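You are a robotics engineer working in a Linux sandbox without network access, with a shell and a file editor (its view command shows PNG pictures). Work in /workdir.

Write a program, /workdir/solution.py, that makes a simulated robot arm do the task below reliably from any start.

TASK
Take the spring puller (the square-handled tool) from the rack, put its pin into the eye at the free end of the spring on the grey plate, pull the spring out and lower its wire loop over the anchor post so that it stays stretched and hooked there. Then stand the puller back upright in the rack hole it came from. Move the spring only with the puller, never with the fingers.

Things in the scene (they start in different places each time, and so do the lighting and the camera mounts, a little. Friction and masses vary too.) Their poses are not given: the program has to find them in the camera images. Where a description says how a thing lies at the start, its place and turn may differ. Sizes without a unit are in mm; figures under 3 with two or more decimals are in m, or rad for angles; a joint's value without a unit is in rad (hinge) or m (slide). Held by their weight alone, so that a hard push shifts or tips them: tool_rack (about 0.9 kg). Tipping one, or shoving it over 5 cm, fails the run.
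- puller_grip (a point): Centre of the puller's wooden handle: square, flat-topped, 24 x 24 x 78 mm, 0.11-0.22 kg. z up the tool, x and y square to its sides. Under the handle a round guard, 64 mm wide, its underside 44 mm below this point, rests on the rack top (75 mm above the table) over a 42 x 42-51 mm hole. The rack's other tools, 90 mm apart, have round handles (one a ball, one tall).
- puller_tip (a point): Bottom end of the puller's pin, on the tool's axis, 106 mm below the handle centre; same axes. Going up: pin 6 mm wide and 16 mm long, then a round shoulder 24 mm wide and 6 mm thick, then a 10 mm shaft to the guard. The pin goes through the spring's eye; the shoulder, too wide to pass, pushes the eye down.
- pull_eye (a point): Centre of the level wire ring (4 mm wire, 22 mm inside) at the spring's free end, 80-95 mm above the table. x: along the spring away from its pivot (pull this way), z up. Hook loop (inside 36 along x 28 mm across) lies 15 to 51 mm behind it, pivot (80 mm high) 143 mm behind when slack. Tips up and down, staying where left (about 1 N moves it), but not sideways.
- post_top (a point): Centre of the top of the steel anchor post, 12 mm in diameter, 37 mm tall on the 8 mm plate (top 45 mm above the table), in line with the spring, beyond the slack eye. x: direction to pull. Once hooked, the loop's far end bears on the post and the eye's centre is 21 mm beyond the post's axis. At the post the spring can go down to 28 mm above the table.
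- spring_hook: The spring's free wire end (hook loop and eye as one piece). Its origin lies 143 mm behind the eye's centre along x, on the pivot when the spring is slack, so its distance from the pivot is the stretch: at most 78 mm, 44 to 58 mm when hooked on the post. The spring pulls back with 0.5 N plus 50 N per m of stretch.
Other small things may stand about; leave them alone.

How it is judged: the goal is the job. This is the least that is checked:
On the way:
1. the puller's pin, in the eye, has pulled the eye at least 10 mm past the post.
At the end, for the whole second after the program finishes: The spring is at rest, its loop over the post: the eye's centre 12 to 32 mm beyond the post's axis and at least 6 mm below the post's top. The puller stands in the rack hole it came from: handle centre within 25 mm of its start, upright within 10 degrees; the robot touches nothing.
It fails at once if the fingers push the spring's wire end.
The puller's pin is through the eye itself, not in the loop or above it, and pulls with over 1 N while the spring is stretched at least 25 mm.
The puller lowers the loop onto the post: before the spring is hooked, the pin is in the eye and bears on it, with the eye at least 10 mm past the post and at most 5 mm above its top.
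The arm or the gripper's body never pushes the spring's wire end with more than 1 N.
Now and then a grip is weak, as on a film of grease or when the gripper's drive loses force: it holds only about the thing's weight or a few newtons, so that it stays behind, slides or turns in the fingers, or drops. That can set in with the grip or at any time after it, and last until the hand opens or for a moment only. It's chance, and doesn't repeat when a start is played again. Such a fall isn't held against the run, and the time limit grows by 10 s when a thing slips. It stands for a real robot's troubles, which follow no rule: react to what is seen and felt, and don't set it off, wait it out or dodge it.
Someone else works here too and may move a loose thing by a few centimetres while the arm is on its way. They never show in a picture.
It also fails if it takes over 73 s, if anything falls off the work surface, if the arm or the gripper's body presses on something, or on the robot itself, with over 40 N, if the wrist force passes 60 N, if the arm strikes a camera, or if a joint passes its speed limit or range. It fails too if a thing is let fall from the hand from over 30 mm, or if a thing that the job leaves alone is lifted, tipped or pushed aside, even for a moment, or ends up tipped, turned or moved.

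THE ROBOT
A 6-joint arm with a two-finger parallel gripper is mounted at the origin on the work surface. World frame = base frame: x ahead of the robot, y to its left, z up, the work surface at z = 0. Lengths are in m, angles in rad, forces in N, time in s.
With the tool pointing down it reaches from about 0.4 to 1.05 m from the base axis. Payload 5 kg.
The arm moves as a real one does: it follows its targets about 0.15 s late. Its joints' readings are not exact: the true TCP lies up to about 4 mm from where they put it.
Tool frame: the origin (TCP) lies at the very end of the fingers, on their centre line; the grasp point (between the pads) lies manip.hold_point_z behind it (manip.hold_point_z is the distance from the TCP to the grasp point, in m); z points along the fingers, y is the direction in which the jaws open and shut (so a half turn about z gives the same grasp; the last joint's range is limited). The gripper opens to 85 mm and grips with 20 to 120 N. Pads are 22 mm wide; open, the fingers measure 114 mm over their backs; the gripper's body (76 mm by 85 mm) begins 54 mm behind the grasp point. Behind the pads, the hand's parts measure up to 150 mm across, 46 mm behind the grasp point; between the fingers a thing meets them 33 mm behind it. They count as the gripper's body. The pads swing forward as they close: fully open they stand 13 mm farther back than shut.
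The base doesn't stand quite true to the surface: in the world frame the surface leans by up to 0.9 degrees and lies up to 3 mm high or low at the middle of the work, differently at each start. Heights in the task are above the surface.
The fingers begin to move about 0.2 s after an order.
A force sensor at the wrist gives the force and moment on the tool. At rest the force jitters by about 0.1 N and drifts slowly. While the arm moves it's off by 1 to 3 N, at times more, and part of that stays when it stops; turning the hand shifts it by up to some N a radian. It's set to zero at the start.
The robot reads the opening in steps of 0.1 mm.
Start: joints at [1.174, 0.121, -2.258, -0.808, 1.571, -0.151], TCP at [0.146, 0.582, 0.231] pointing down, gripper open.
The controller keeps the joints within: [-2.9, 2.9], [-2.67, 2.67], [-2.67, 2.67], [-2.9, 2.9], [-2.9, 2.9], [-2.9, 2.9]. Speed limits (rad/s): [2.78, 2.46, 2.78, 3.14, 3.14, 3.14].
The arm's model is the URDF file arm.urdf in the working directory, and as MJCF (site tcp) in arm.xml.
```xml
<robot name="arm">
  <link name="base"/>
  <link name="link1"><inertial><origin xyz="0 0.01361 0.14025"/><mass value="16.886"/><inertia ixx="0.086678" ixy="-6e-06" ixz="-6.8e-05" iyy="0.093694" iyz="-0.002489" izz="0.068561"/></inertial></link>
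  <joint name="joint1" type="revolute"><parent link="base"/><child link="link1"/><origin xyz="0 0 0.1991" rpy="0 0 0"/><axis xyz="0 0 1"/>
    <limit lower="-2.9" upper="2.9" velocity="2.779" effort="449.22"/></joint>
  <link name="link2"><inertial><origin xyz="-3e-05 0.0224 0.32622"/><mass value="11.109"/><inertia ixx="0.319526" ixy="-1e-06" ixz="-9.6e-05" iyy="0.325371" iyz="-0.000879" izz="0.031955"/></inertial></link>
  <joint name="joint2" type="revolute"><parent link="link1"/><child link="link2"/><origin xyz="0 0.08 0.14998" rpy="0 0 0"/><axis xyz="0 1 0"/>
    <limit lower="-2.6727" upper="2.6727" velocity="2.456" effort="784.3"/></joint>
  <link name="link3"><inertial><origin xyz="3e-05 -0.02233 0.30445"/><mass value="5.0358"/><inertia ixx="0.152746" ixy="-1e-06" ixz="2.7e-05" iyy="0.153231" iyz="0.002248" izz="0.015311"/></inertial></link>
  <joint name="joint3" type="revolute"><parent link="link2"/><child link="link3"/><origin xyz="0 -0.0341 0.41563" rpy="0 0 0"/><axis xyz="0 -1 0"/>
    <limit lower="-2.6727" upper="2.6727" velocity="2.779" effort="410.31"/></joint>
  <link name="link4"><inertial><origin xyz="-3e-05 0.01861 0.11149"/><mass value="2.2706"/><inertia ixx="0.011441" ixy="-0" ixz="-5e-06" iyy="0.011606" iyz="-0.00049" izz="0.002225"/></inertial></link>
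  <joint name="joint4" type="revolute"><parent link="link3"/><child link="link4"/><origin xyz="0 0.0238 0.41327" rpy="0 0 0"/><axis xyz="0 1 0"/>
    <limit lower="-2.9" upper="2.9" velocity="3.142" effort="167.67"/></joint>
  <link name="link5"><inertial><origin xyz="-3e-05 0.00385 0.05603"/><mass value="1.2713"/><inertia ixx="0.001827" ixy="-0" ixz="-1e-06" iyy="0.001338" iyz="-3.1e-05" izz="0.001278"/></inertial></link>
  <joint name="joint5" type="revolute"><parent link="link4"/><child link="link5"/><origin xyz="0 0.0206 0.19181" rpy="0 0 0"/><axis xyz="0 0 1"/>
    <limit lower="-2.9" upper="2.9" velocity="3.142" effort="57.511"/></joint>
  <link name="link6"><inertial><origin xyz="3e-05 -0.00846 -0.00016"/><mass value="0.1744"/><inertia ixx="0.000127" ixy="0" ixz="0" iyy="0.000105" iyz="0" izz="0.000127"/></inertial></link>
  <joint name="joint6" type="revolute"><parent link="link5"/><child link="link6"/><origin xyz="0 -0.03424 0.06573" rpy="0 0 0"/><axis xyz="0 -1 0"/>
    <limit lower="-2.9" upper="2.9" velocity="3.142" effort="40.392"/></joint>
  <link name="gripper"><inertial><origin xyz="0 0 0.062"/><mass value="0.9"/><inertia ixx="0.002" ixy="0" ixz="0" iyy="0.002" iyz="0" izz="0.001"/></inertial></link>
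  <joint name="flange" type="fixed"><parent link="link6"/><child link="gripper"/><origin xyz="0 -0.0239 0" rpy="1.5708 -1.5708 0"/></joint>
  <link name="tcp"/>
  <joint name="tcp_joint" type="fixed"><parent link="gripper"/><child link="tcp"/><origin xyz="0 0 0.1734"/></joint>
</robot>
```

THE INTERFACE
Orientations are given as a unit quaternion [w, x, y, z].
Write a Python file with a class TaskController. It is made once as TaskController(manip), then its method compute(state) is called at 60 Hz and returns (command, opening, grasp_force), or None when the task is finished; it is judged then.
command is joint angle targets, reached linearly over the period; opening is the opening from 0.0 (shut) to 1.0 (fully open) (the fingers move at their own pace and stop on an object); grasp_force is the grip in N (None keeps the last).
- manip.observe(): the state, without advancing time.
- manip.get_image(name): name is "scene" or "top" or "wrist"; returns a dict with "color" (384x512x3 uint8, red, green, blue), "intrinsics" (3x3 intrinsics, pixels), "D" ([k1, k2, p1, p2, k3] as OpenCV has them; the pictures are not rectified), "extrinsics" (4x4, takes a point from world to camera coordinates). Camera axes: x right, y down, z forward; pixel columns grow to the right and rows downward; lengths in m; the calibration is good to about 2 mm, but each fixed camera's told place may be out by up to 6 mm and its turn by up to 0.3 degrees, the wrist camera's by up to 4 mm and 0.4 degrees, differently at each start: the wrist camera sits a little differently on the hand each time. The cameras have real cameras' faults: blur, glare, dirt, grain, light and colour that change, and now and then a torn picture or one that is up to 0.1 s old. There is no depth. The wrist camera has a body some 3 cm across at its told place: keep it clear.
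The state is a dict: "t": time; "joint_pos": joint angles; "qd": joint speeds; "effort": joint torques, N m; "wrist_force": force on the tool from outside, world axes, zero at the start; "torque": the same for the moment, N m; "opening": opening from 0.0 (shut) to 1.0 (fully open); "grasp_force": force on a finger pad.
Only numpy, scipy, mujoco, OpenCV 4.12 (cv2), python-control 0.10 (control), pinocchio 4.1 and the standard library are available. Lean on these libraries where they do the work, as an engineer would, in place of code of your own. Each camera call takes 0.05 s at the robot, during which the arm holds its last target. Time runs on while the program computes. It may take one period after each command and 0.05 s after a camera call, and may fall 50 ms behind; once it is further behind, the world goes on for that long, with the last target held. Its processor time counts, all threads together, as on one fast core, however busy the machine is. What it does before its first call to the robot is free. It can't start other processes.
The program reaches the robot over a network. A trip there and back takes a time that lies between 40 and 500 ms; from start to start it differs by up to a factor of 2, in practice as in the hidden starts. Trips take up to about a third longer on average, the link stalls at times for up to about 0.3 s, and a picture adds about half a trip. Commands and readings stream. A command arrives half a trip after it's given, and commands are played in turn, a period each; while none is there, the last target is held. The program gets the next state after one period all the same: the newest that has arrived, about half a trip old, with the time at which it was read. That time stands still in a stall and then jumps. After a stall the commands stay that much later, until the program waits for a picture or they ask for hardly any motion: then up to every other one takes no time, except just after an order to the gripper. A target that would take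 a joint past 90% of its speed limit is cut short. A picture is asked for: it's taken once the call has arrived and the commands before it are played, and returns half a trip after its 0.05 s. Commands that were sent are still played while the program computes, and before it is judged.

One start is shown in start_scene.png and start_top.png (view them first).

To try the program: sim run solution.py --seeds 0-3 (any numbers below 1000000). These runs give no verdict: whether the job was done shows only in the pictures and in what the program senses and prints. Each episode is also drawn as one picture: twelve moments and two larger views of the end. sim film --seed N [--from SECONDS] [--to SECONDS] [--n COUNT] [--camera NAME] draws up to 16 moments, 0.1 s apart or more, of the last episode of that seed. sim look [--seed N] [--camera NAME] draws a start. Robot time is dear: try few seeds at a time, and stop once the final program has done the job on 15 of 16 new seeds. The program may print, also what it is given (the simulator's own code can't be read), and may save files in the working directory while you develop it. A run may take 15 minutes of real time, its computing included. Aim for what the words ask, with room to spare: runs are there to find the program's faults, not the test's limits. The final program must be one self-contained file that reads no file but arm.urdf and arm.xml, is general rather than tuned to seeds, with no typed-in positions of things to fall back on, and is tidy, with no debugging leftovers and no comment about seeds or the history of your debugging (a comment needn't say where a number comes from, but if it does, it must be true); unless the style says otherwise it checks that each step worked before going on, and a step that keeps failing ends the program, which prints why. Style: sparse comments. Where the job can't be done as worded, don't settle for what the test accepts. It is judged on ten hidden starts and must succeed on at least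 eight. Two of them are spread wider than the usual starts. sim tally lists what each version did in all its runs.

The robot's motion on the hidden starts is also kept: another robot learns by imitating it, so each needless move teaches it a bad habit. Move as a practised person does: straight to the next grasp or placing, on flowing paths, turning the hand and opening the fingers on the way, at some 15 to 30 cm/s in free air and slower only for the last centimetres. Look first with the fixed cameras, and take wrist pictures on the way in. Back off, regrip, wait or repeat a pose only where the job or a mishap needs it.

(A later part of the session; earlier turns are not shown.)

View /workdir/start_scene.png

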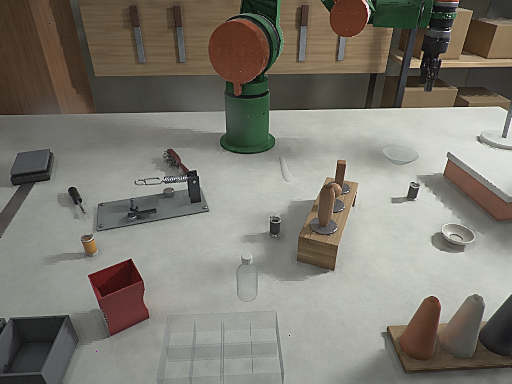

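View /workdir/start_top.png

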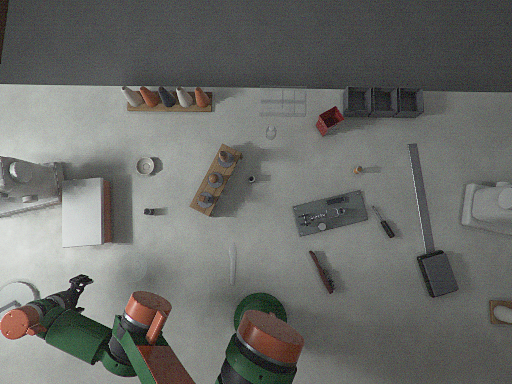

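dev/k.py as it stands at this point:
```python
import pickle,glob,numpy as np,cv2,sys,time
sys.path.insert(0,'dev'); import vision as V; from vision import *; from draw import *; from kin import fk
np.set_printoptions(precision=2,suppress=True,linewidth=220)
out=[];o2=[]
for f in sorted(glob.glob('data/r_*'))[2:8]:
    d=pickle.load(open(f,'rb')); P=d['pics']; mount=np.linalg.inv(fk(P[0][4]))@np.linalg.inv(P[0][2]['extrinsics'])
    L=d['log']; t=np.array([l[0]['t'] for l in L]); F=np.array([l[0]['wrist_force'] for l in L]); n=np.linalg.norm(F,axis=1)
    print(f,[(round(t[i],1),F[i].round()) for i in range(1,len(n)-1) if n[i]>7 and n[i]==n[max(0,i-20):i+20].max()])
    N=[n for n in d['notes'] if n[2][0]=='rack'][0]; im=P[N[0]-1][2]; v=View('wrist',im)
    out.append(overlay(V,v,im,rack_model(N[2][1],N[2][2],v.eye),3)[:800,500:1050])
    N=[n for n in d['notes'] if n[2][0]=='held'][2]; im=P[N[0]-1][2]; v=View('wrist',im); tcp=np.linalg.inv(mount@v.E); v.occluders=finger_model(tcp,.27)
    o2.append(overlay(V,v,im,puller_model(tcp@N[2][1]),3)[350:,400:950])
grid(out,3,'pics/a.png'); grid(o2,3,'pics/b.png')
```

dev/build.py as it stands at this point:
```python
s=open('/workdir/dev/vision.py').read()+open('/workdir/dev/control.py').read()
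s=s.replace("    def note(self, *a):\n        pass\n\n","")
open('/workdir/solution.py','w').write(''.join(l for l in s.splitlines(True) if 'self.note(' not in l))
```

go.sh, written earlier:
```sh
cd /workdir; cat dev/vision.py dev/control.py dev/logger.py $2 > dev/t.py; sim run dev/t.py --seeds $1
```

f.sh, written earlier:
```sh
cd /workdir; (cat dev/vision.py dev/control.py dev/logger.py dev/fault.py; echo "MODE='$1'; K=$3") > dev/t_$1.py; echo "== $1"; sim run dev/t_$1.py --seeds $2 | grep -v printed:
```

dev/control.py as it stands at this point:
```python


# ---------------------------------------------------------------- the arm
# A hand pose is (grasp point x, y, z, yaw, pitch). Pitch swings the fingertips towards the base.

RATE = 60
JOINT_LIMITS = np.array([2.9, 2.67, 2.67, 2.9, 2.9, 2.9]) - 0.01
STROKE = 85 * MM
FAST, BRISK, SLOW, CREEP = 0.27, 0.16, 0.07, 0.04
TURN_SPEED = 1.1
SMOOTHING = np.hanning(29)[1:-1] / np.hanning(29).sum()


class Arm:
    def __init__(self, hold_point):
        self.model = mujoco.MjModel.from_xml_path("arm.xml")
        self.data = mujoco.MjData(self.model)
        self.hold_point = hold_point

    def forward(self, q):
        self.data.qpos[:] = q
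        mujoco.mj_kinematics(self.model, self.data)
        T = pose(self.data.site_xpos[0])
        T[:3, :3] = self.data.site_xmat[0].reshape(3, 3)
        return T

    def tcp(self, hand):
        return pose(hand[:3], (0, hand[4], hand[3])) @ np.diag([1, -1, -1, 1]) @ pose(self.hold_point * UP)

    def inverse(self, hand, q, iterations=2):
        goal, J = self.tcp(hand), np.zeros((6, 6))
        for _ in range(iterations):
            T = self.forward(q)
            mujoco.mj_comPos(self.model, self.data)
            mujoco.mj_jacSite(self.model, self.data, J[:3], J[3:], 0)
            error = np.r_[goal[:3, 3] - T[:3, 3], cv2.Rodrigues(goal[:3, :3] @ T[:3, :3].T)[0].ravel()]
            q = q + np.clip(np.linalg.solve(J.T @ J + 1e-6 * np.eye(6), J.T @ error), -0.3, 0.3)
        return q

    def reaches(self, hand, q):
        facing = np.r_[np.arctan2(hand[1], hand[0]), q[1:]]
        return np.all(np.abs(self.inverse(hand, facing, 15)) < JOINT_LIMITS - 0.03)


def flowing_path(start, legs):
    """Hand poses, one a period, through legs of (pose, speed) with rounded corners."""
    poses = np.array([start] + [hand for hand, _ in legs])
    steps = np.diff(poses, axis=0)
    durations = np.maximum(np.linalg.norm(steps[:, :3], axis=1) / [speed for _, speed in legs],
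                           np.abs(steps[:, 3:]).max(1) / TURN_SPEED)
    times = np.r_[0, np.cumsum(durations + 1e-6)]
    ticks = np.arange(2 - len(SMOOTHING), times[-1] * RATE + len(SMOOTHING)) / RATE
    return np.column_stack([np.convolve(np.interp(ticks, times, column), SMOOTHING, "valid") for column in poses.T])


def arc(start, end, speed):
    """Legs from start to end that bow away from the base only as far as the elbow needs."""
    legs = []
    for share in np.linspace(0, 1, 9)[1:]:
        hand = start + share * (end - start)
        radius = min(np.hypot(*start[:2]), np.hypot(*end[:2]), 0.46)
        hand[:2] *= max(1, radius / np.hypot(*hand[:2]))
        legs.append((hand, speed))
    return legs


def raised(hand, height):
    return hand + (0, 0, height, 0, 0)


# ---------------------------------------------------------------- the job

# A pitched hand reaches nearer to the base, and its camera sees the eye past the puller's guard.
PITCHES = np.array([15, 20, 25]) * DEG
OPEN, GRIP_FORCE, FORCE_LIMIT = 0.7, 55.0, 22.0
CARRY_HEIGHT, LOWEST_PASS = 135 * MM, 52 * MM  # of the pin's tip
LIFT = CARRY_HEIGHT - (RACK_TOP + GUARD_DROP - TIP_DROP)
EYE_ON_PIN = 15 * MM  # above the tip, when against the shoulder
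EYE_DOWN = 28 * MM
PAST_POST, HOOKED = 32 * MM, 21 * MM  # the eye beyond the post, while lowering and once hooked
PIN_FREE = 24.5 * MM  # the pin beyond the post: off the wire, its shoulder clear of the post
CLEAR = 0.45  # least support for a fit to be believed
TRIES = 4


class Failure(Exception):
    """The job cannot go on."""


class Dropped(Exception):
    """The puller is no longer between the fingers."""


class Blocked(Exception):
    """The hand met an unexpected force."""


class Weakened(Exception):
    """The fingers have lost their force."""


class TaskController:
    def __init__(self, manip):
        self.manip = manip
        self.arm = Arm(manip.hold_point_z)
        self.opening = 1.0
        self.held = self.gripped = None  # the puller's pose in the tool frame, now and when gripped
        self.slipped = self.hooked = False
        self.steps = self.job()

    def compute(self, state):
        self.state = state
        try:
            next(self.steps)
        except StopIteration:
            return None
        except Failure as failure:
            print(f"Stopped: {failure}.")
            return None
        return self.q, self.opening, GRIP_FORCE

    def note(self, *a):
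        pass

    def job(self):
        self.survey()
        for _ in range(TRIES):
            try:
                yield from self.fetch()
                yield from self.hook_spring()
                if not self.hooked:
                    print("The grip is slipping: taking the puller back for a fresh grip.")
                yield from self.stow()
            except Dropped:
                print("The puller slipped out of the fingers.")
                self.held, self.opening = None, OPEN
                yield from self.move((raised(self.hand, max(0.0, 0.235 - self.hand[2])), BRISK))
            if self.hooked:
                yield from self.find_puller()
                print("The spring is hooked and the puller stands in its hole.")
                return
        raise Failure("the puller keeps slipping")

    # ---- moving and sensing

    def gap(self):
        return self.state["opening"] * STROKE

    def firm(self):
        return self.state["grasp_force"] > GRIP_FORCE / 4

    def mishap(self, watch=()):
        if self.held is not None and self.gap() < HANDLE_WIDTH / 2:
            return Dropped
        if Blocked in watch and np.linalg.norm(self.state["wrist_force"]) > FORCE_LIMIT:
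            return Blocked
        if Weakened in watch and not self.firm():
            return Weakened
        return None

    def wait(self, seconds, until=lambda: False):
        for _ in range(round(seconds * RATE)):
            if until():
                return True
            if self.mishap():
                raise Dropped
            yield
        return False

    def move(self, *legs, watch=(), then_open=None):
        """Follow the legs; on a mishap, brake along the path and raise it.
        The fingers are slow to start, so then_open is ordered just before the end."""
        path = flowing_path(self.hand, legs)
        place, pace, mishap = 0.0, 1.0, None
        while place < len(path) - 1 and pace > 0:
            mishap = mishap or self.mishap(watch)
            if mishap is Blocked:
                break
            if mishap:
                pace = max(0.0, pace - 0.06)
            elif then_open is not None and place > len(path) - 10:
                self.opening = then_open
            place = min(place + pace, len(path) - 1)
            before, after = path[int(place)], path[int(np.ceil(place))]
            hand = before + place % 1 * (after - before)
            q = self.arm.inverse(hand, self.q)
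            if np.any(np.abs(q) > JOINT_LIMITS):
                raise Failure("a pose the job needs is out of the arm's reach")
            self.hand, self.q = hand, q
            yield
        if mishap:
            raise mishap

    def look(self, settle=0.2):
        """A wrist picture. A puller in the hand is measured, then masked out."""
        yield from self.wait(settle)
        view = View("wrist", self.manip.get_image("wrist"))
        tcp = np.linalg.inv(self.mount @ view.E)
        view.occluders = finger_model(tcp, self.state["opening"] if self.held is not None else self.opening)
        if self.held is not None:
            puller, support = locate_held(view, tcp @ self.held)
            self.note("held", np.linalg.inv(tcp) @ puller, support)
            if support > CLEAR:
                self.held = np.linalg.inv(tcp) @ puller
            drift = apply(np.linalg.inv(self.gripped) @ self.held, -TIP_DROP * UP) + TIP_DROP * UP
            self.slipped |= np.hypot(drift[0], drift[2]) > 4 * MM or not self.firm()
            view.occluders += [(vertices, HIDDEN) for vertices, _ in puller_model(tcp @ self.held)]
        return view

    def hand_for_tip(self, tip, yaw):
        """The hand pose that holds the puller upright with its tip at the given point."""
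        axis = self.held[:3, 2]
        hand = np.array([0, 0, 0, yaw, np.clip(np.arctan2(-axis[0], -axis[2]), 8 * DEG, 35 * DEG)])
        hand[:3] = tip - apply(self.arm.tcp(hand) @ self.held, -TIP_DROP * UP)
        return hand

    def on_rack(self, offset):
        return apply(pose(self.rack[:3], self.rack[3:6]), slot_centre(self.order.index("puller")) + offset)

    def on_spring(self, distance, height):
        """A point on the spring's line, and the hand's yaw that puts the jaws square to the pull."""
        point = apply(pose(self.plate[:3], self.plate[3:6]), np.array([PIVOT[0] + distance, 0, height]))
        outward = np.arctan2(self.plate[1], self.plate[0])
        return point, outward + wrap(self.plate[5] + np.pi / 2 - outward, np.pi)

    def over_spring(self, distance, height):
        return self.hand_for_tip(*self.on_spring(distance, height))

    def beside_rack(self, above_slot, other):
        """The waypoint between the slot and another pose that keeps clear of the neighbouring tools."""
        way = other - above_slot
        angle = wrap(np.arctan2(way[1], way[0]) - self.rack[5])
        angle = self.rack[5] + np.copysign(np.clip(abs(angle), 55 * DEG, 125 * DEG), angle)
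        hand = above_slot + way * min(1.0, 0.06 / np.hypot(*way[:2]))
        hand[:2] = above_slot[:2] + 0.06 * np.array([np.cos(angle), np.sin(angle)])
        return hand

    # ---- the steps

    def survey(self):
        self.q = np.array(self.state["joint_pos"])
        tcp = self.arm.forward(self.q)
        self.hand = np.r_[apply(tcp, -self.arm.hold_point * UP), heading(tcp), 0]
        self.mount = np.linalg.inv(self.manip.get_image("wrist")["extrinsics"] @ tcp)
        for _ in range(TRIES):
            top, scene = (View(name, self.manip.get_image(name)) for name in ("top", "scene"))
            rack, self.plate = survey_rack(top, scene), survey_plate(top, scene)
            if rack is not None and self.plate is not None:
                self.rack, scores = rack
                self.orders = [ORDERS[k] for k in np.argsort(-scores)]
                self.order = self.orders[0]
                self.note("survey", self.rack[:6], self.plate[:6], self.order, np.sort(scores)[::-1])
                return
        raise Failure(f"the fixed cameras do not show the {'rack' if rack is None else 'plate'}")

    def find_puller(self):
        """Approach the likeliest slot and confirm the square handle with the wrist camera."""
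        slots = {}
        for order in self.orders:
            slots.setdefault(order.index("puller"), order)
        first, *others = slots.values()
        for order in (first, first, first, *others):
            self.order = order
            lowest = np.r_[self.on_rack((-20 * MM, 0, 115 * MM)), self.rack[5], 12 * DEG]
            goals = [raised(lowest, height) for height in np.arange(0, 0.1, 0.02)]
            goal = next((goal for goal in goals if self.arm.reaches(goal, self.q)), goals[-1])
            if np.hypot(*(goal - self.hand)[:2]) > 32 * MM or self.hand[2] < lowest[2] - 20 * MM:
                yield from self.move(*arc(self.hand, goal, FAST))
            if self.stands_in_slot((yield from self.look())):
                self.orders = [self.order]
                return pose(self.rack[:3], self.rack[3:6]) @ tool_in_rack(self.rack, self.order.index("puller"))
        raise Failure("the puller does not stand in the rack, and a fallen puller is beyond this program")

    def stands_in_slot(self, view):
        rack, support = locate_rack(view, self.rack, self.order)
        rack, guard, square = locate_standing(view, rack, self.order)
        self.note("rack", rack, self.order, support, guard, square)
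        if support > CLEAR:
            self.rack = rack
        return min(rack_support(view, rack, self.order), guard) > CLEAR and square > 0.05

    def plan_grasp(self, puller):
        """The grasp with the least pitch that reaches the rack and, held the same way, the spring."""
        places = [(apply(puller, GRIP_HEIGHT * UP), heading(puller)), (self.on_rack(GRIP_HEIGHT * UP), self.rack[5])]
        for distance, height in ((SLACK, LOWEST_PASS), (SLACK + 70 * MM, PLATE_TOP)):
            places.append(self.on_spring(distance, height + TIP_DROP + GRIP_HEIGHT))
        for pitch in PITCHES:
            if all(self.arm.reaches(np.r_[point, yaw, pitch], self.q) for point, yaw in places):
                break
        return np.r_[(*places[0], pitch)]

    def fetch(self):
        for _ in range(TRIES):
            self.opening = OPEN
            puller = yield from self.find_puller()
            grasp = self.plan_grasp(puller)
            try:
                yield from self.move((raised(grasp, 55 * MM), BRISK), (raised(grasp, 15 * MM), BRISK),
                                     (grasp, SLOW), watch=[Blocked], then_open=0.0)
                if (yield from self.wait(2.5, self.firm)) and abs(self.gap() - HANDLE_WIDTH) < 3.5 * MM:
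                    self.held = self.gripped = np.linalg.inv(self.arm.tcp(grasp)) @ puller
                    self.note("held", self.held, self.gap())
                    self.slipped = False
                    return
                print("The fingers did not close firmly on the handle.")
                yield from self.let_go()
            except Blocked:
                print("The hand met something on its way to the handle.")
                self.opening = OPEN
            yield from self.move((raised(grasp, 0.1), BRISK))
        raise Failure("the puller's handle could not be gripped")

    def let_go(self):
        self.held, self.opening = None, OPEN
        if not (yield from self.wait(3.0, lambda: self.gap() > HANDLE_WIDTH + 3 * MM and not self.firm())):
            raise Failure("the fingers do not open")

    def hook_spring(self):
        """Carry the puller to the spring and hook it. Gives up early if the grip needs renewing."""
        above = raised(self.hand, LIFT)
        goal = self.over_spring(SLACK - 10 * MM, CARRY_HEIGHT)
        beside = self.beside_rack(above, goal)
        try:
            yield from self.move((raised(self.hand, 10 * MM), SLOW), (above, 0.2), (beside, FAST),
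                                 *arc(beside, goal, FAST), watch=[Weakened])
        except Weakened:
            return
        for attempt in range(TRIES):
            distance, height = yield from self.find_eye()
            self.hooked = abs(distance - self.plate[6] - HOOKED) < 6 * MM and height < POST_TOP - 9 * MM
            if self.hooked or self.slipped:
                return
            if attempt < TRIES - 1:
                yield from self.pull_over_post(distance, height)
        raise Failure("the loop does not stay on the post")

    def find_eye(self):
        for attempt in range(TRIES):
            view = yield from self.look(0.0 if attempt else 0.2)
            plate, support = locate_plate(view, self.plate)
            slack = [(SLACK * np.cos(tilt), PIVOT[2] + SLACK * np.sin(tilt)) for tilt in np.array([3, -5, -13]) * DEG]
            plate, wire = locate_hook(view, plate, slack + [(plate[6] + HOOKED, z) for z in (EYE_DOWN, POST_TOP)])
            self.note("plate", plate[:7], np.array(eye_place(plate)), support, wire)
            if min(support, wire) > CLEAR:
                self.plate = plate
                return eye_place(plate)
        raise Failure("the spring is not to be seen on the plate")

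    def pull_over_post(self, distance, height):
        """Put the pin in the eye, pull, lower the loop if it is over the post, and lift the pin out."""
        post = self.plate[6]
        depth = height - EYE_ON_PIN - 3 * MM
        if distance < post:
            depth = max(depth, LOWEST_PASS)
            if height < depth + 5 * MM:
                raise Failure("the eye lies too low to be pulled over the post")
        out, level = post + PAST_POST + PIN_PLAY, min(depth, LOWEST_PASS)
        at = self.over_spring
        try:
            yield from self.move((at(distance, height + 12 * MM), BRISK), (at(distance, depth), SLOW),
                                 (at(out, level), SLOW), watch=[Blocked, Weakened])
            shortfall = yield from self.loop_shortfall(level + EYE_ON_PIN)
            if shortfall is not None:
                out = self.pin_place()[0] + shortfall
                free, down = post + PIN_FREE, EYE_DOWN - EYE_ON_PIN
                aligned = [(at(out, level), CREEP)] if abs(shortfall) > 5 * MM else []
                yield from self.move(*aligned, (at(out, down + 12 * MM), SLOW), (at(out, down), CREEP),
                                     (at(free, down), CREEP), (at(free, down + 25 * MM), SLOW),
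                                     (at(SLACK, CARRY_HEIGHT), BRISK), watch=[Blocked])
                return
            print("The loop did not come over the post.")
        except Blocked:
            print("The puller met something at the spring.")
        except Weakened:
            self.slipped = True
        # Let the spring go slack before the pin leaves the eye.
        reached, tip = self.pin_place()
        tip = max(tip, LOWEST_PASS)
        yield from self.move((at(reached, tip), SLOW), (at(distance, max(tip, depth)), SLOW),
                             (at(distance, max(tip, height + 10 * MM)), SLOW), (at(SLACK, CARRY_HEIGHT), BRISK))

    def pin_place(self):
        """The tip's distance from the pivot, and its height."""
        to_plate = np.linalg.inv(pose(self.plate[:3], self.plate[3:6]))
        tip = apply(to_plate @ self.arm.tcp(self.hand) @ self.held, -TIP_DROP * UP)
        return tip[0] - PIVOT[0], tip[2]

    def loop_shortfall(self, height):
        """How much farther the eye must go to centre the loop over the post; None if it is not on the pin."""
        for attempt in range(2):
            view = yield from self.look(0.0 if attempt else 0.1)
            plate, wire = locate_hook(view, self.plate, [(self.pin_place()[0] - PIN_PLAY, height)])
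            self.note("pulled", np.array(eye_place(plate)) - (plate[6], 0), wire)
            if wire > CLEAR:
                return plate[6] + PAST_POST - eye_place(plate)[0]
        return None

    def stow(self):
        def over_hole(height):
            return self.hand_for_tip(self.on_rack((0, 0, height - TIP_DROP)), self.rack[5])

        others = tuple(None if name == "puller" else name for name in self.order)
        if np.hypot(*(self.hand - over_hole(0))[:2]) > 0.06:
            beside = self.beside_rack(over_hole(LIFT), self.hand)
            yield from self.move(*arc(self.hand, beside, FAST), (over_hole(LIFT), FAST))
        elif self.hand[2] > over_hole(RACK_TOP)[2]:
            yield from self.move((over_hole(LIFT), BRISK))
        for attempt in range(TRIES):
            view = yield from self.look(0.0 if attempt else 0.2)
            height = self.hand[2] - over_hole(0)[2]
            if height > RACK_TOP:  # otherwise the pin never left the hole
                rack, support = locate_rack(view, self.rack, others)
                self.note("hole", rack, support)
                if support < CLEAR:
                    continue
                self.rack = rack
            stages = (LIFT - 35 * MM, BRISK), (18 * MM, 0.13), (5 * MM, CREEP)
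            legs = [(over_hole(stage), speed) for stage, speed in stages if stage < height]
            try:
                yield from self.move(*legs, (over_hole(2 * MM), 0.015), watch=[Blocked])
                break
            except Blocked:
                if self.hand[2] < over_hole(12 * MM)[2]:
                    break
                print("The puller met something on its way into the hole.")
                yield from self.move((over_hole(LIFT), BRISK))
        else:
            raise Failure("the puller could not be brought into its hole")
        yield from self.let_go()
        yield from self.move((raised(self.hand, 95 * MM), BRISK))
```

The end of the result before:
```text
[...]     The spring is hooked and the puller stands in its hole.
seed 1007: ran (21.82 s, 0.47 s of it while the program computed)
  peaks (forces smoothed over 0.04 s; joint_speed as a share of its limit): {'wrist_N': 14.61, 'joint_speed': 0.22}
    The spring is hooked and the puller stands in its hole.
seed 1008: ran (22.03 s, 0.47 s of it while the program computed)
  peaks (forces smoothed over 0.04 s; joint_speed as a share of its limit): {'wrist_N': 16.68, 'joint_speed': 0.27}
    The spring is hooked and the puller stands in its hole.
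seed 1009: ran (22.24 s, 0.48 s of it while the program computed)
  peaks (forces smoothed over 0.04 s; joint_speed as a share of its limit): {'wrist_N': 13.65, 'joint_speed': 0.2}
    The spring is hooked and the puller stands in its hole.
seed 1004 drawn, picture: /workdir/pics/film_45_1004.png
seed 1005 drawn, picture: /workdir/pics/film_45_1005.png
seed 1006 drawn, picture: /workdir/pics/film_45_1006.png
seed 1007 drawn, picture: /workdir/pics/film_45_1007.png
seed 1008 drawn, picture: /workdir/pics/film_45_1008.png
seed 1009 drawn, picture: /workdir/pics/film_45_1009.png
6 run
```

```bash
cd /workdir; sim run solution.py --seeds 1010-1015 | grep -v 'printed:'; (cat dev/vision.py dev/control.py dev/logger.py; echo "PITCHES = PITCHES[2:]") > dev/t_pitch.py; sim run dev/t_pitch.py --seeds 11; bash dev/f.sh drop 24 85
```

```text
seed 1010: ran (21.87 s, 0.53 s of it while the program computed)
  peaks (forces smoothed over 0.04 s; joint_speed as a share of its limit): {'wrist_N': 13.12, 'joint_speed': 0.42}
    The spring is hooked and the puller stands in its hole.
seed 1011: ran (22.29 s, 0.51 s of it while the program computed)
  peaks (forces smoothed over 0.04 s; joint_speed as a share of its limit): {'wrist_N': 13.03, 'joint_speed': 0.2}
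    The spring is hooked and the puller stands in its hole.
seed 1012: ran (22.31 s, 0.54 s of it while the program computed)
  peaks (forces smoothed over 0.04 s; joint_speed as a share of its limit): {'wrist_N': 12.18, 'joint_speed': 0.24}
    The spring is hooked and the puller stands in its hole.
seed 1013: ran (22.8 s, 0.49 s of it while the program computed)
  peaks (forces smoothed over 0.04 s; joint_speed as a share of its limit): {'wrist_N': 13.57, 'joint_speed': 0.21}
    The spring is hooked and the puller stands in its hole.
seed 1014: ran (22.49 s, 0.52 s of it while the program computed)
  peaks (forces smoothed over 0.04 s; joint_speed as a share of its limit): {'wrist_N': 15.01, 'joint_speed': 0.26}
    The spring is hooked and the puller stands in its hole.
seed 1015: ran (22.67 s, 0.41 s of it while the program computed)
  peaks (forces smoothed over 0.04 s; joint_speed as a share of its limit): {'wrist_N': 15.66, 'joint_speed': 0.27}
    The spring is hooked and the puller stands in its hole.
seed 1010 drawn, picture: /workdir/pics/film_51_1010.png
seed 1011 drawn, picture: /workdir/pics/film_51_1011.png
seed 1012 drawn, picture: /workdir/pics/film_51_1012.png
seed 1013 drawn, picture: /workdir/pics/film_51_1013.png
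seed 1014 drawn, picture: /workdir/pics/film_51_1014.png
seed 1015 drawn, picture: /workdir/pics/film_51_1015.png
6 run
seed 11: ran (21.81 s, 0.41 s of it while the program computed)
  peaks (forces smoothed over 0.04 s; joint_speed as a share of its limit): {'wrist_N': 7.93, 'joint_speed': 0.32}
  printed:
    0.0 survey [426, 140, 0, 0, 0, -96] [424, -205, 0, 0, 0, -1896] ('ball', 'puller', 'tall') [1776, 1731, 1714, 1686, 1659, 1652]
    3.5 rack [430, 137, -5, -2, -4, -101, 0, 1, 0, 3, 0, 0, 314] ('ball', 'puller', 'tall') 0.86 0.84 0.37
    5.8 held [51.9  0.4 91.7] pitch 25.2 s 0.02 gap 23.3 gf 53
    8.4 held [51.8  2.4 91.4] pitch 25.2 s 0.67 gap 23.3 gf 54
    8.4 plate [427, -209, -2, 5, -3, -1910, 163] [141, 85] 0.85 0.88
    10.9 held [51.7  2.3 91.2] pitch 25.2 s 0.60 gap 23.3 gf 54
    10.9 pulled [30, 68] 0.69
    14.0 held [51.8  2.3 91.4] pitch 25.2 s 0.66 gap 23.3 gf 54
    14.0 plate [427, -209, -3, 4, -4, -1909, 163] [183, 32] 0.81 0.82
    16.4 held [51.9  2.2 91.3] pitch 25.2 s 0.68 gap 23.3 gf 54
    16.4 hole [429, 137, -5, -1, -2, -102, 0, 1, 0, 3, -1, 0, 314] 0.66
    20.0 rack [430, 137, -5, 0, -2, -100, 1, 1, -1, 0, -1, -1, 0] ('ball', 'puller', 'tall') 0.77 0.78 0.37
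    The spring is hooked and the puller stands in its hole.
    /workdir/data/r_1799217629.49.pkl
seed 11 drawn, picture: /workdir/pics/film_52_11.png
1 run
== drop
seed 24: ran (13.11 s, 1.56 s of it while the program computed)
  peaks (forces smoothed over 0.04 s; joint_speed as a share of its limit): {'wrist_N': 14.67, 'joint_speed': 0.17}
    0.0 survey [552, 362, 0, 0, 0, 405] [438, -76, 0, 0, 0, -1566] ('tall', 'puller', 'ball') [1778, 1727, 1690, 1655, 1650, 1646]
    3.1 rack [560, 355, 2, 6, -6, 391, -1, -2, -3, 1, 2, -1, -122] ('tall', 'puller', 'ball') 0.8 0.82 0.49
    4.9 held [32.1 -0.8 99. ] pitch 15.3 s 0.02 gap 23.3 gf 53
    The grip is slipping: taking the puller back for a fresh grip.
    The puller slipped out of the fingers.
    9.3 rack [561, 356, 2, 4, -6, 390, -1, -3, 3, -8, 1, -1, 17] ('tall', 'puller', 'ball') 0.44 0.18 0.23
    10.2 rack [562, 356, 2, 2, -5, 393, -1, -3, 0, -7, 1, -1, 17] ('tall', 'puller', 'ball') 0.46 0.14 0.22
    11.0 rack [562, 356, 2, 3, -4, 393, -1, -3, -1, -8, 0, -1, 17] ('tall', 'puller', 'ball') 0.5 0.2 0.22
    Stopped: the puller does not stand in the rack, and a fallen puller is beyond this program.
    /workdir/data/r_1799217647.01.pkl
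seed 24 drawn, picture: /workdir/pics/film_53_24.png
1 run
```

```bash
cd /workdir; python - <<'E'
import cv2,glob,numpy as np
T=[]
for s in range(1000,1016):
    im=cv2.imread(glob.glob(f'pics/film_*_{s}.png')[0])
    a=cv2.resize(im[525:615,920:1075],None,fx=2.2,fy=2.2,interpolation=cv2.INTER_CUBIC); b=cv2.resize(im[690:1040,170:420],(141,a.shape[0]))
    T.append(np.hstack([a,b]))
cv2.imwrite('pics/a.png',np.vstack([np.hstack(T[i:i+4]) for i in range(0,16,4)]))
E
sim tally | tail -25
```

View /workdir/pics/a.png

```text
versions 1-5: 26 runs
version 6, dev/t_stay.py: 1 runs, on seeds 20; peak wrist force 31 N, highest fall 0 mm, largest shift of a thing to be left alone 3 mm
version 7, dev/t_slide.py: 1 runs, on seeds 21; peak wrist force 17 N, highest fall 6 mm, largest shift of a thing to be left alone 2 mm
version 8, dev/t_rack.py: 1 runs, on seeds 22; peak wrist force 11 N, highest fall 1 mm, largest shift of a thing to be left alone 1 mm
version 9, dev/t_miss.py: 1 runs, on seeds 23; peak wrist force 7 N, highest fall 1 mm, largest shift of a thing to be left alone 5 mm
version 10, dev/t_drop.py: 1 runs, on seeds 24; peak wrist force 14 N, highest fall 100 mm, largest shift of a thing to be left alone 346 mm
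version 11, dev/t_weak.py: 1 runs, on seeds 25; peak wrist force 14 N, highest fall 0 mm, largest shift of a thing to be left alone 1 mm
version 12, dev/t_weak.py: 1 runs, on seeds 26; peak wrist force 10 N, highest fall 1 mm, largest shift of a thing to be left alone 3 mm
version 13, dev/t_slide.py: 1 runs, on seeds 27; peak wrist force 17 N, highest fall 0 mm, largest shift of a thing to be left alone 2 mm
version 14, dev/t_drop.py: 1 runs, on seeds 28; peak wrist force 15 N, highest fall 32 mm, largest shift of a thing to be left alone 4 mm
version 15, solution.py as it stands: 16 runs, on seeds 1000-1015; peak wrist force 17 N, highest fall 0 mm, largest shift of a thing to be left alone 4 mm
version 16, dev/t_pitch.py: 1 runs, on seeds 11; peak wrist force 8 N, highest fall 0 mm, largest shift of a thing to be left alone 4 mm
version 17, dev/t_drop.py: 1 runs, on seeds 24; peak wrist force 15 N, highest fall 100 mm, largest shift of a thing to be left alone 340 mm
```

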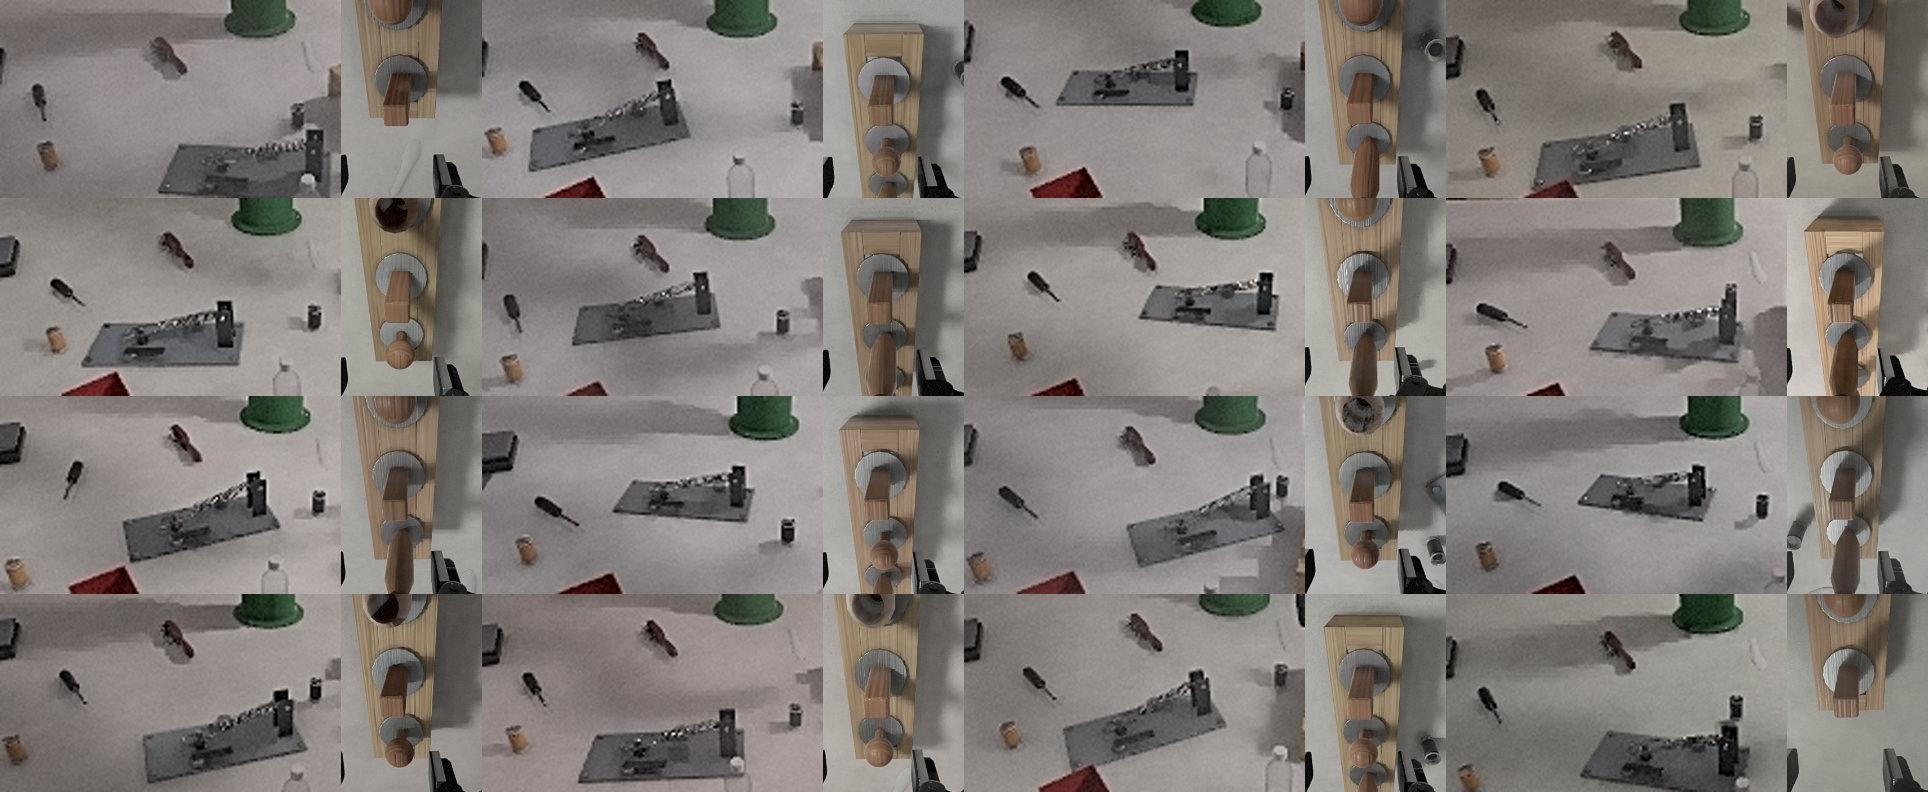

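```bash
cd /workdir; cat > dev/idle.py <<'E'
import pickle,time
class TaskController:
    def __init__(s,m): s.m=m; s.q=None; s.p=[]
    def compute(s,st):
        if s.q is None: s.q=st['joint_pos']; s.p+=[s.m.get_image(n) for n in ('top','scene')]
        if st['t']>21:
            s.p+=[s.m.get_image(n) for n in ('top','scene')]; pickle.dump(s.p,open('/workdir/data/idle_%.1f.pkl'%time.time(),'wb')); return None
        return s.q,1.0,None
E
sim run dev/idle.py --seeds 11 | head -2; sim tally | tail -1; echo "# " >> dev/idle.py; sim run dev/idle.py --seeds 23 | head -2;  sim tally | tail -1
```

```text
seed 11: ran (22.99 s)
  peaks (forces smoothed over 0.04 s; joint_speed as a share of its limit): {'wrist_N': 0.04, 'joint_speed': 0.0}
version 18, dev/idle.py: 1 runs, on seeds 11; peak wrist force 0 N, highest fall 0 mm, largest shift of a thing to be left alone 0 mm
seed 23: ran (22.8 s)
  peaks (forces smoothed over 0.04 s; joint_speed as a share of its limit): {'wrist_N': 0.04, 'joint_speed': 0.0}
version 19, dev/idle.py: 1 runs, on seeds 23; peak wrist force 0 N, highest fall 0 mm, largest shift of a thing to be left alone 0 mm
```

```bash
cd /workdir; cat > dev/stage.py <<'E'

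_B = TaskController
class TaskController(_B):
    def job(self):
        self.survey()
        if STAGE == 0:
            grasp = self.plan_grasp((yield from self.find_puller())); self.opening = OPEN
            yield from self.move((raised(grasp, .055), BRISK), (raised(grasp, .015), BRISK), (grasp, SLOW))
        else:
            yield from self.fetch()
        if STAGE == 2:
            yield from self.move((raised(self.hand, .01), SLOW), (raised(self.hand, LIFT), .2))
        yield from self.wait(3)
E
for k in 0 1 2; do (cat solution.py dev/stage.py; echo "STAGE=$k") > dev/s$k.py; sim run dev/s$k.py --seeds 11 | head -2; done; sim tally | tail -3
```

```text
seed 11: ran (9.72 s, 0.13 s of it while the program computed)
  peaks (forces smoothed over 0.04 s; joint_speed as a share of its limit): {'wrist_N': 1.07, 'joint_speed': 0.26}
seed 11: ran (10.3 s, 0.23 s of it while the program computed)
  peaks (forces smoothed over 0.04 s; joint_speed as a share of its limit): {'wrist_N': 15.0, 'joint_speed': 0.26}
seed 11: ran (11.17 s, 0.08 s of it while the program computed)
  peaks (forces smoothed over 0.04 s; joint_speed as a share of its limit): {'wrist_N': 15.56, 'joint_speed': 0.26}
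version 20, dev/s0.py: 1 runs, on seeds 11; peak wrist force 1 N, highest fall 0 mm, largest shift of a thing to be left alone 0 mm
version 21, dev/s1.py: 1 runs, on seeds 11; peak wrist force 15 N, highest fall 0 mm, largest shift of a thing to be left alone 1 mm
version 22, dev/s2.py: 1 runs, on seeds 11; peak wrist force 16 N, highest fall 0 mm, largest shift of a thing to be left alone 120 mm
```

```bash
cd /workdir; python - <<'E'
s=open('dev/control.py').read()
for a,b in [("    def stow(self):\n",'    def stow(self):\n        """Stand the puller in the middle of its hole, turned as it was found."""\n'),
("height - TIP_DROP)), self.rack[5])","height - TIP_DROP)), self.rack[5] + self.rack[12])"),
(", heading(puller)), (self.on_rack(GRIP_HEIGHT * UP), self.rack[5])]",", heading(puller))]")]:
    assert a in s; s=s.replace(a,b)
open('dev/control.py','w').write(s)
E
python dev/build.py; bash dev/go.sh 17 | grep -v 'held\|printed'; bash dev/f.sh rack 22 0 | grep -v 'held'
```

```text
seed 17: ran (23.37 s, 0.47 s of it while the program computed)
  peaks (forces smoothed over 0.04 s; joint_speed as a share of its limit): {'wrist_N': 14.62, 'joint_speed': 0.27}
    0.0 survey [591, 180, 0, 0, 0, 133] [564, -295, 0, 0, 0, -1667] ('puller', 'ball', 'tall') [1747, 1698, 1688, 1674, 1668, 1632]
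    3.8 rack [603, 171, 3, 2, -3, 121, -3, 0, -1, -2, 0, 0, -471] ('puller', 'ball', 'tall') 0.84 0.85 0.42
    9.2 plate [574, -306, -1, 3, 3, -1674, 164] [143, 85] 0.77 0.84
    11.7 pulled [30, 68] 0.86
    14.8 plate [574, -306, -1, 4, 3, -1673, 165] [184, 30] 0.77 0.71
    17.8 hole [602, 170, 2, 3, -1, 123, -3, 0, -2, -2, 0, 0, -471] 0.71
    21.5 rack [602, 170, 1, 7, -2, 120, -1, 0, -1, -2, 0, 0, -471] ('puller', 'ball', 'tall') 0.81 0.87 0.46
    The spring is hooked and the puller stands in its hole.
    /workdir/data/r_1799217846.18.pkl
seed 17 drawn, picture: /workdir/pics/film_59_17.png
1 run
== rack
seed 22: ran (27.58 s, 1.16 s of it while the program computed)
  peaks (forces smoothed over 0.04 s; joint_speed as a share of its limit): {'wrist_N': 11.41, 'joint_speed': 0.24}
    0.0 survey [588, 236, 0, 0, 0, 33] [615, -206, 0, 0, 0, -1468] ('tall', 'ball', 'puller') [1785, 1736, 1733, 1691, 1680, 1672]
    3.7 rack [589, 236, -4, 0, 2, 32, 0, 0, 2, -1, 0, 0, -506] ('puller', 'ball', 'tall') 0.86 0.86 -0.28
    5.2 rack [589, 235, -4, 0, -3, 28, 1, 0, 2, 0, 0, 0, -419] ('puller', 'ball', 'tall') 0.82 0.85 -0.15
    6.1 rack [589, 236, -4, -1, -3, 33, 1, 0, 2, -1, 0, 0, -401] ('puller', 'ball', 'tall') 0.82 0.86 -0.19
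    7.8 rack [589, 235, -5, -3, 1, 31, 0, 0, 3, 0, -4, 0, -105] ('tall', 'ball', 'puller') 0.69 0.76 0.52
    12.9 plate [618, -208, -2, -1, -3, -1469, 166] [142, 94] 0.79 0.85
    15.4 pulled [30, 67] 0.8
    18.7 plate [617, -208, -3, -2, -1, -1470, 166] [187, 30] 0.74 0.74
    21.6 hole [588, 236, -5, -1, 1, 29, 0, 0, 1, 0, -4, 0, -105] 0.79
    25.8 rack [589, 236, -5, 1, 4, 31, 0, 0, 2, 0, -2, 1, -122] ('tall', 'ball', 'puller') 0.76 0.85 0.39
    The spring is hooked and the puller stands in its hole.
    /workdir/data/r_1799217877.60.pkl
seed 22 drawn, picture: /workdir/pics/film_60_22.png
1 run
```

```bash
cd /workdir; for r in 2000-2003 2004-2007 2008-2011 2012-2015; do sim run solution.py --seeds $r | grep -v 'printed:\|drawn'; done; sim tally | tail -1; python - <<'E'
import cv2,glob,numpy as np
T=[]
for s in range(2000,2016):
    im=cv2.imread(glob.glob(f'pics/film_*_{s}.png')[0])
    a=cv2.resize(im[525:620,920:1075],None,fx=2.2,fy=2.2,interpolation=cv2.INTER_CUBIC); b=cv2.resize(im[690:1040,150:440],(160,a.shape[0]))
    T.append(np.hstack([a,b]))
cv2.imwrite('pics/a.png',np.vstack([np.hstack(T[i:i+4]) for i in range(0,16,4)]))
E
```

View /workdir/pics/a.png

```text
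seed 2000: ran (21.73 s, 0.53 s of it while the program computed)
  peaks (forces smoothed over 0.04 s; joint_speed as a share of its limit): {'wrist_N': 13.69, 'joint_speed': 0.23}
    The spring is hooked and the puller stands in its hole.
seed 2001: ran (21.76 s, 0.38 s of it while the program computed)
  peaks (forces smoothed over 0.04 s; joint_speed as a share of its limit): {'wrist_N': 13.81, 'joint_speed': 0.24}
    The spring is hooked and the puller stands in its hole.
seed 2002: ran (22.84 s, 0.42 s of it while the program computed)
  peaks (forces smoothed over 0.04 s; joint_speed as a share of its limit): {'wrist_N': 15.36, 'joint_speed': 0.26}
    The spring is hooked and the puller stands in its hole.
seed 2003: ran (22.21 s, 0.48 s of it while the program computed)
  peaks (forces smoothed over 0.04 s; joint_speed as a share of its limit): {'wrist_N': 15.4, 'joint_speed': 0.35}
    The spring is hooked and the puller stands in its hole.
4 run
seed 2004: ran (21.23 s, 0.53 s of it while the program computed)
  peaks (forces smoothed over 0.04 s; joint_speed as a share of its limit): {'wrist_N': 14.89, 'joint_speed': 0.28}
    The spring is hooked and the puller stands in its hole.
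seed 2005: ran (21.01 s, 0.47 s of it while the program computed)
  peaks (forces smoothed over 0.04 s; joint_speed as a share of its limit): {'wrist_N': 15.86, 'joint_speed': 0.22}
    The spring is hooked and the puller stands in its hole.
seed 2006: ran (23.42 s, 0.65 s of it while the program computed)
  peaks (forces smoothed over 0.04 s; joint_speed as a share of its limit): {'wrist_N': 14.82, 'joint_speed': 0.19}
    The spring is hooked and the puller stands in its hole.
seed 2007: ran (22.84 s, 0.52 s of it while the program computed)
  peaks (forces smoothed over 0.04 s; joint_speed as a share of its limit): {'wrist_N': 17.22, 'joint_speed': 0.21}
    The spring is hooked and the puller stands in its hole.
4 run
seed 2008: ran (21.8 s, 0.44 s of it while the program computed)
  peaks (forces smoothed over 0.04 s; joint_speed as a share of its limit): {'wrist_N': 15.33, 'joint_speed': 0.27}
    The spring is hooked and the puller stands in its hole.
seed 2009: ran (21.95 s, 0.53 s of it while the program computed)
  peaks (forces smoothed over 0.04 s; joint_speed as a share of its limit): {'wrist_N': 12.87, 'joint_speed': 0.2}
    The spring is hooked and the puller stands in its hole.
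seed 2010: ran (21.37 s, 0.41 s of it while the program computed)
  peaks (forces smoothed over 0.04 s; joint_speed as a share of its limit): {'wrist_N': 26.28, 'joint_speed': 0.23}
    The spring is hooked and the puller stands in its hole.
seed 2011: ran (22.48 s, 0.41 s of it while the program computed)
  peaks (forces smoothed over 0.04 s; joint_speed as a share of its limit): {'wrist_N': 14.87, 'joint_speed': 0.2}
    The spring is hooked and the puller stands in its hole.
4 run
seed 2012: ran (21.72 s, 0.49 s of it while the program computed)
  peaks (forces smoothed over 0.04 s; joint_speed as a share of its limit): {'wrist_N': 13.27, 'joint_speed': 0.27}
    The spring is hooked and the puller stands in its hole.
seed 2013: ran (21.77 s, 0.55 s of it while the program computed)
  peaks (forces smoothed over 0.04 s; joint_speed as a share of its limit): {'wrist_N': 11.65, 'joint_speed': 0.31}
    The spring is hooked and the puller stands in its hole.
seed 2014: ran (23.16 s, 0.52 s of it while the program computed)
  peaks (forces smoothed over 0.04 s; joint_speed as a share of its limit): {'wrist_N': 11.78, 'joint_speed': 0.21}
    The spring is hooked and the puller stands in its hole.
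seed 2015: ran (22.39 s, 0.62 s of it while the program computed)
  peaks (forces smoothed over 0.04 s; joint_speed as a share of its limit): {'wrist_N': 15.22, 'joint_speed': 0.25}
    The spring is hooked and the puller stands in its hole.
4 run
version 25, solution.py as it stands: 16 runs, on seeds 2000-2015; peak wrist force 26 N, highest fall 1 mm, largest shift of a thing to be left alone 3 mm
```

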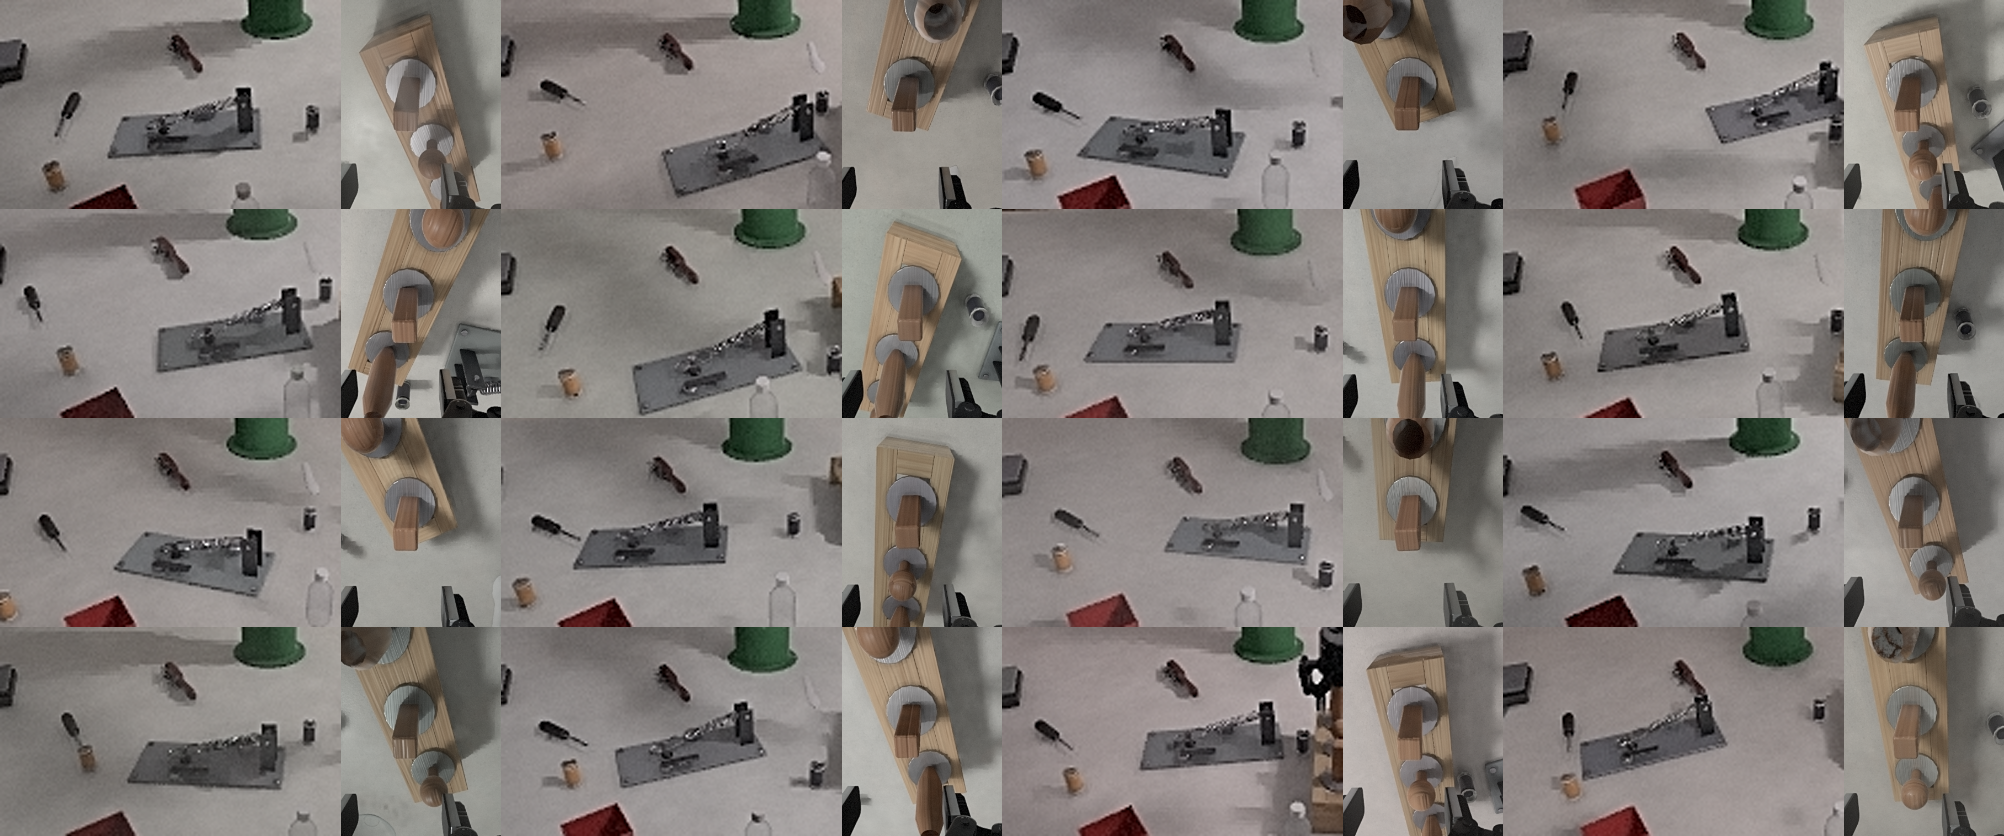

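```bash
cd /workdir && python -c "import ast;ast.parse(open('solution.py').read());print('parses')" && wc -l solution.py && grep -n -i -E "seed|debug|imwrite|open\(" solution.py; sim tally | tail -40
```

```text
parses
1049 solution.py
versions 1-13: 34 runs
version 14, dev/t_drop.py: 1 runs, on seeds 28; peak wrist force 15 N, highest fall 32 mm, largest shift of a thing to be left alone 4 mm
version 15, solution.py: 16 runs, on seeds 1000-1015; peak wrist force 17 N, highest fall 0 mm, largest shift of a thing to be left alone 4 mm
version 16, dev/t_pitch.py: 1 runs, on seeds 11; peak wrist force 8 N, highest fall 0 mm, largest shift of a thing to be left alone 4 mm
version 17, dev/t_drop.py: 1 runs, on seeds 24; peak wrist force 15 N, highest fall 100 mm, largest shift of a thing to be left alone 340 mm
version 18, dev/idle.py: 1 runs, on seeds 11; peak wrist force 0 N, highest fall 0 mm, largest shift of a thing to be left alone 0 mm
version 19, dev/idle.py: 1 runs, on seeds 23; peak wrist force 0 N, highest fall 0 mm, largest shift of a thing to be left alone 0 mm
version 20, dev/s0.py: 1 runs, on seeds 11; peak wrist force 1 N, highest fall 0 mm, largest shift of a thing to be left alone 0 mm
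version 21, dev/s1.py: 1 runs, on seeds 11; peak wrist force 15 N, highest fall 0 mm, largest shift of a thing to be left alone 1 mm
version 22, dev/s2.py: 1 runs, on seeds 11; peak wrist force 16 N, highest fall 0 mm, largest shift of a thing to be left alone 120 mm
version 23, dev/t.py: 1 runs, on seeds 17; peak wrist force 15 N, highest fall 0 mm, largest shift of a thing to be left alone 2 mm
version 24, dev/t_rack.py: 1 runs, on seeds 22; peak wrist force 11 N, highest fall 0 mm, largest shift of a thing to be left alone 3 mm
version 25, solution.py as it stands: 16 runs, on seeds 2000-2015; peak wrist force 26 N, highest fall 1 mm, largest shift of a thing to be left alone 3 mm
```

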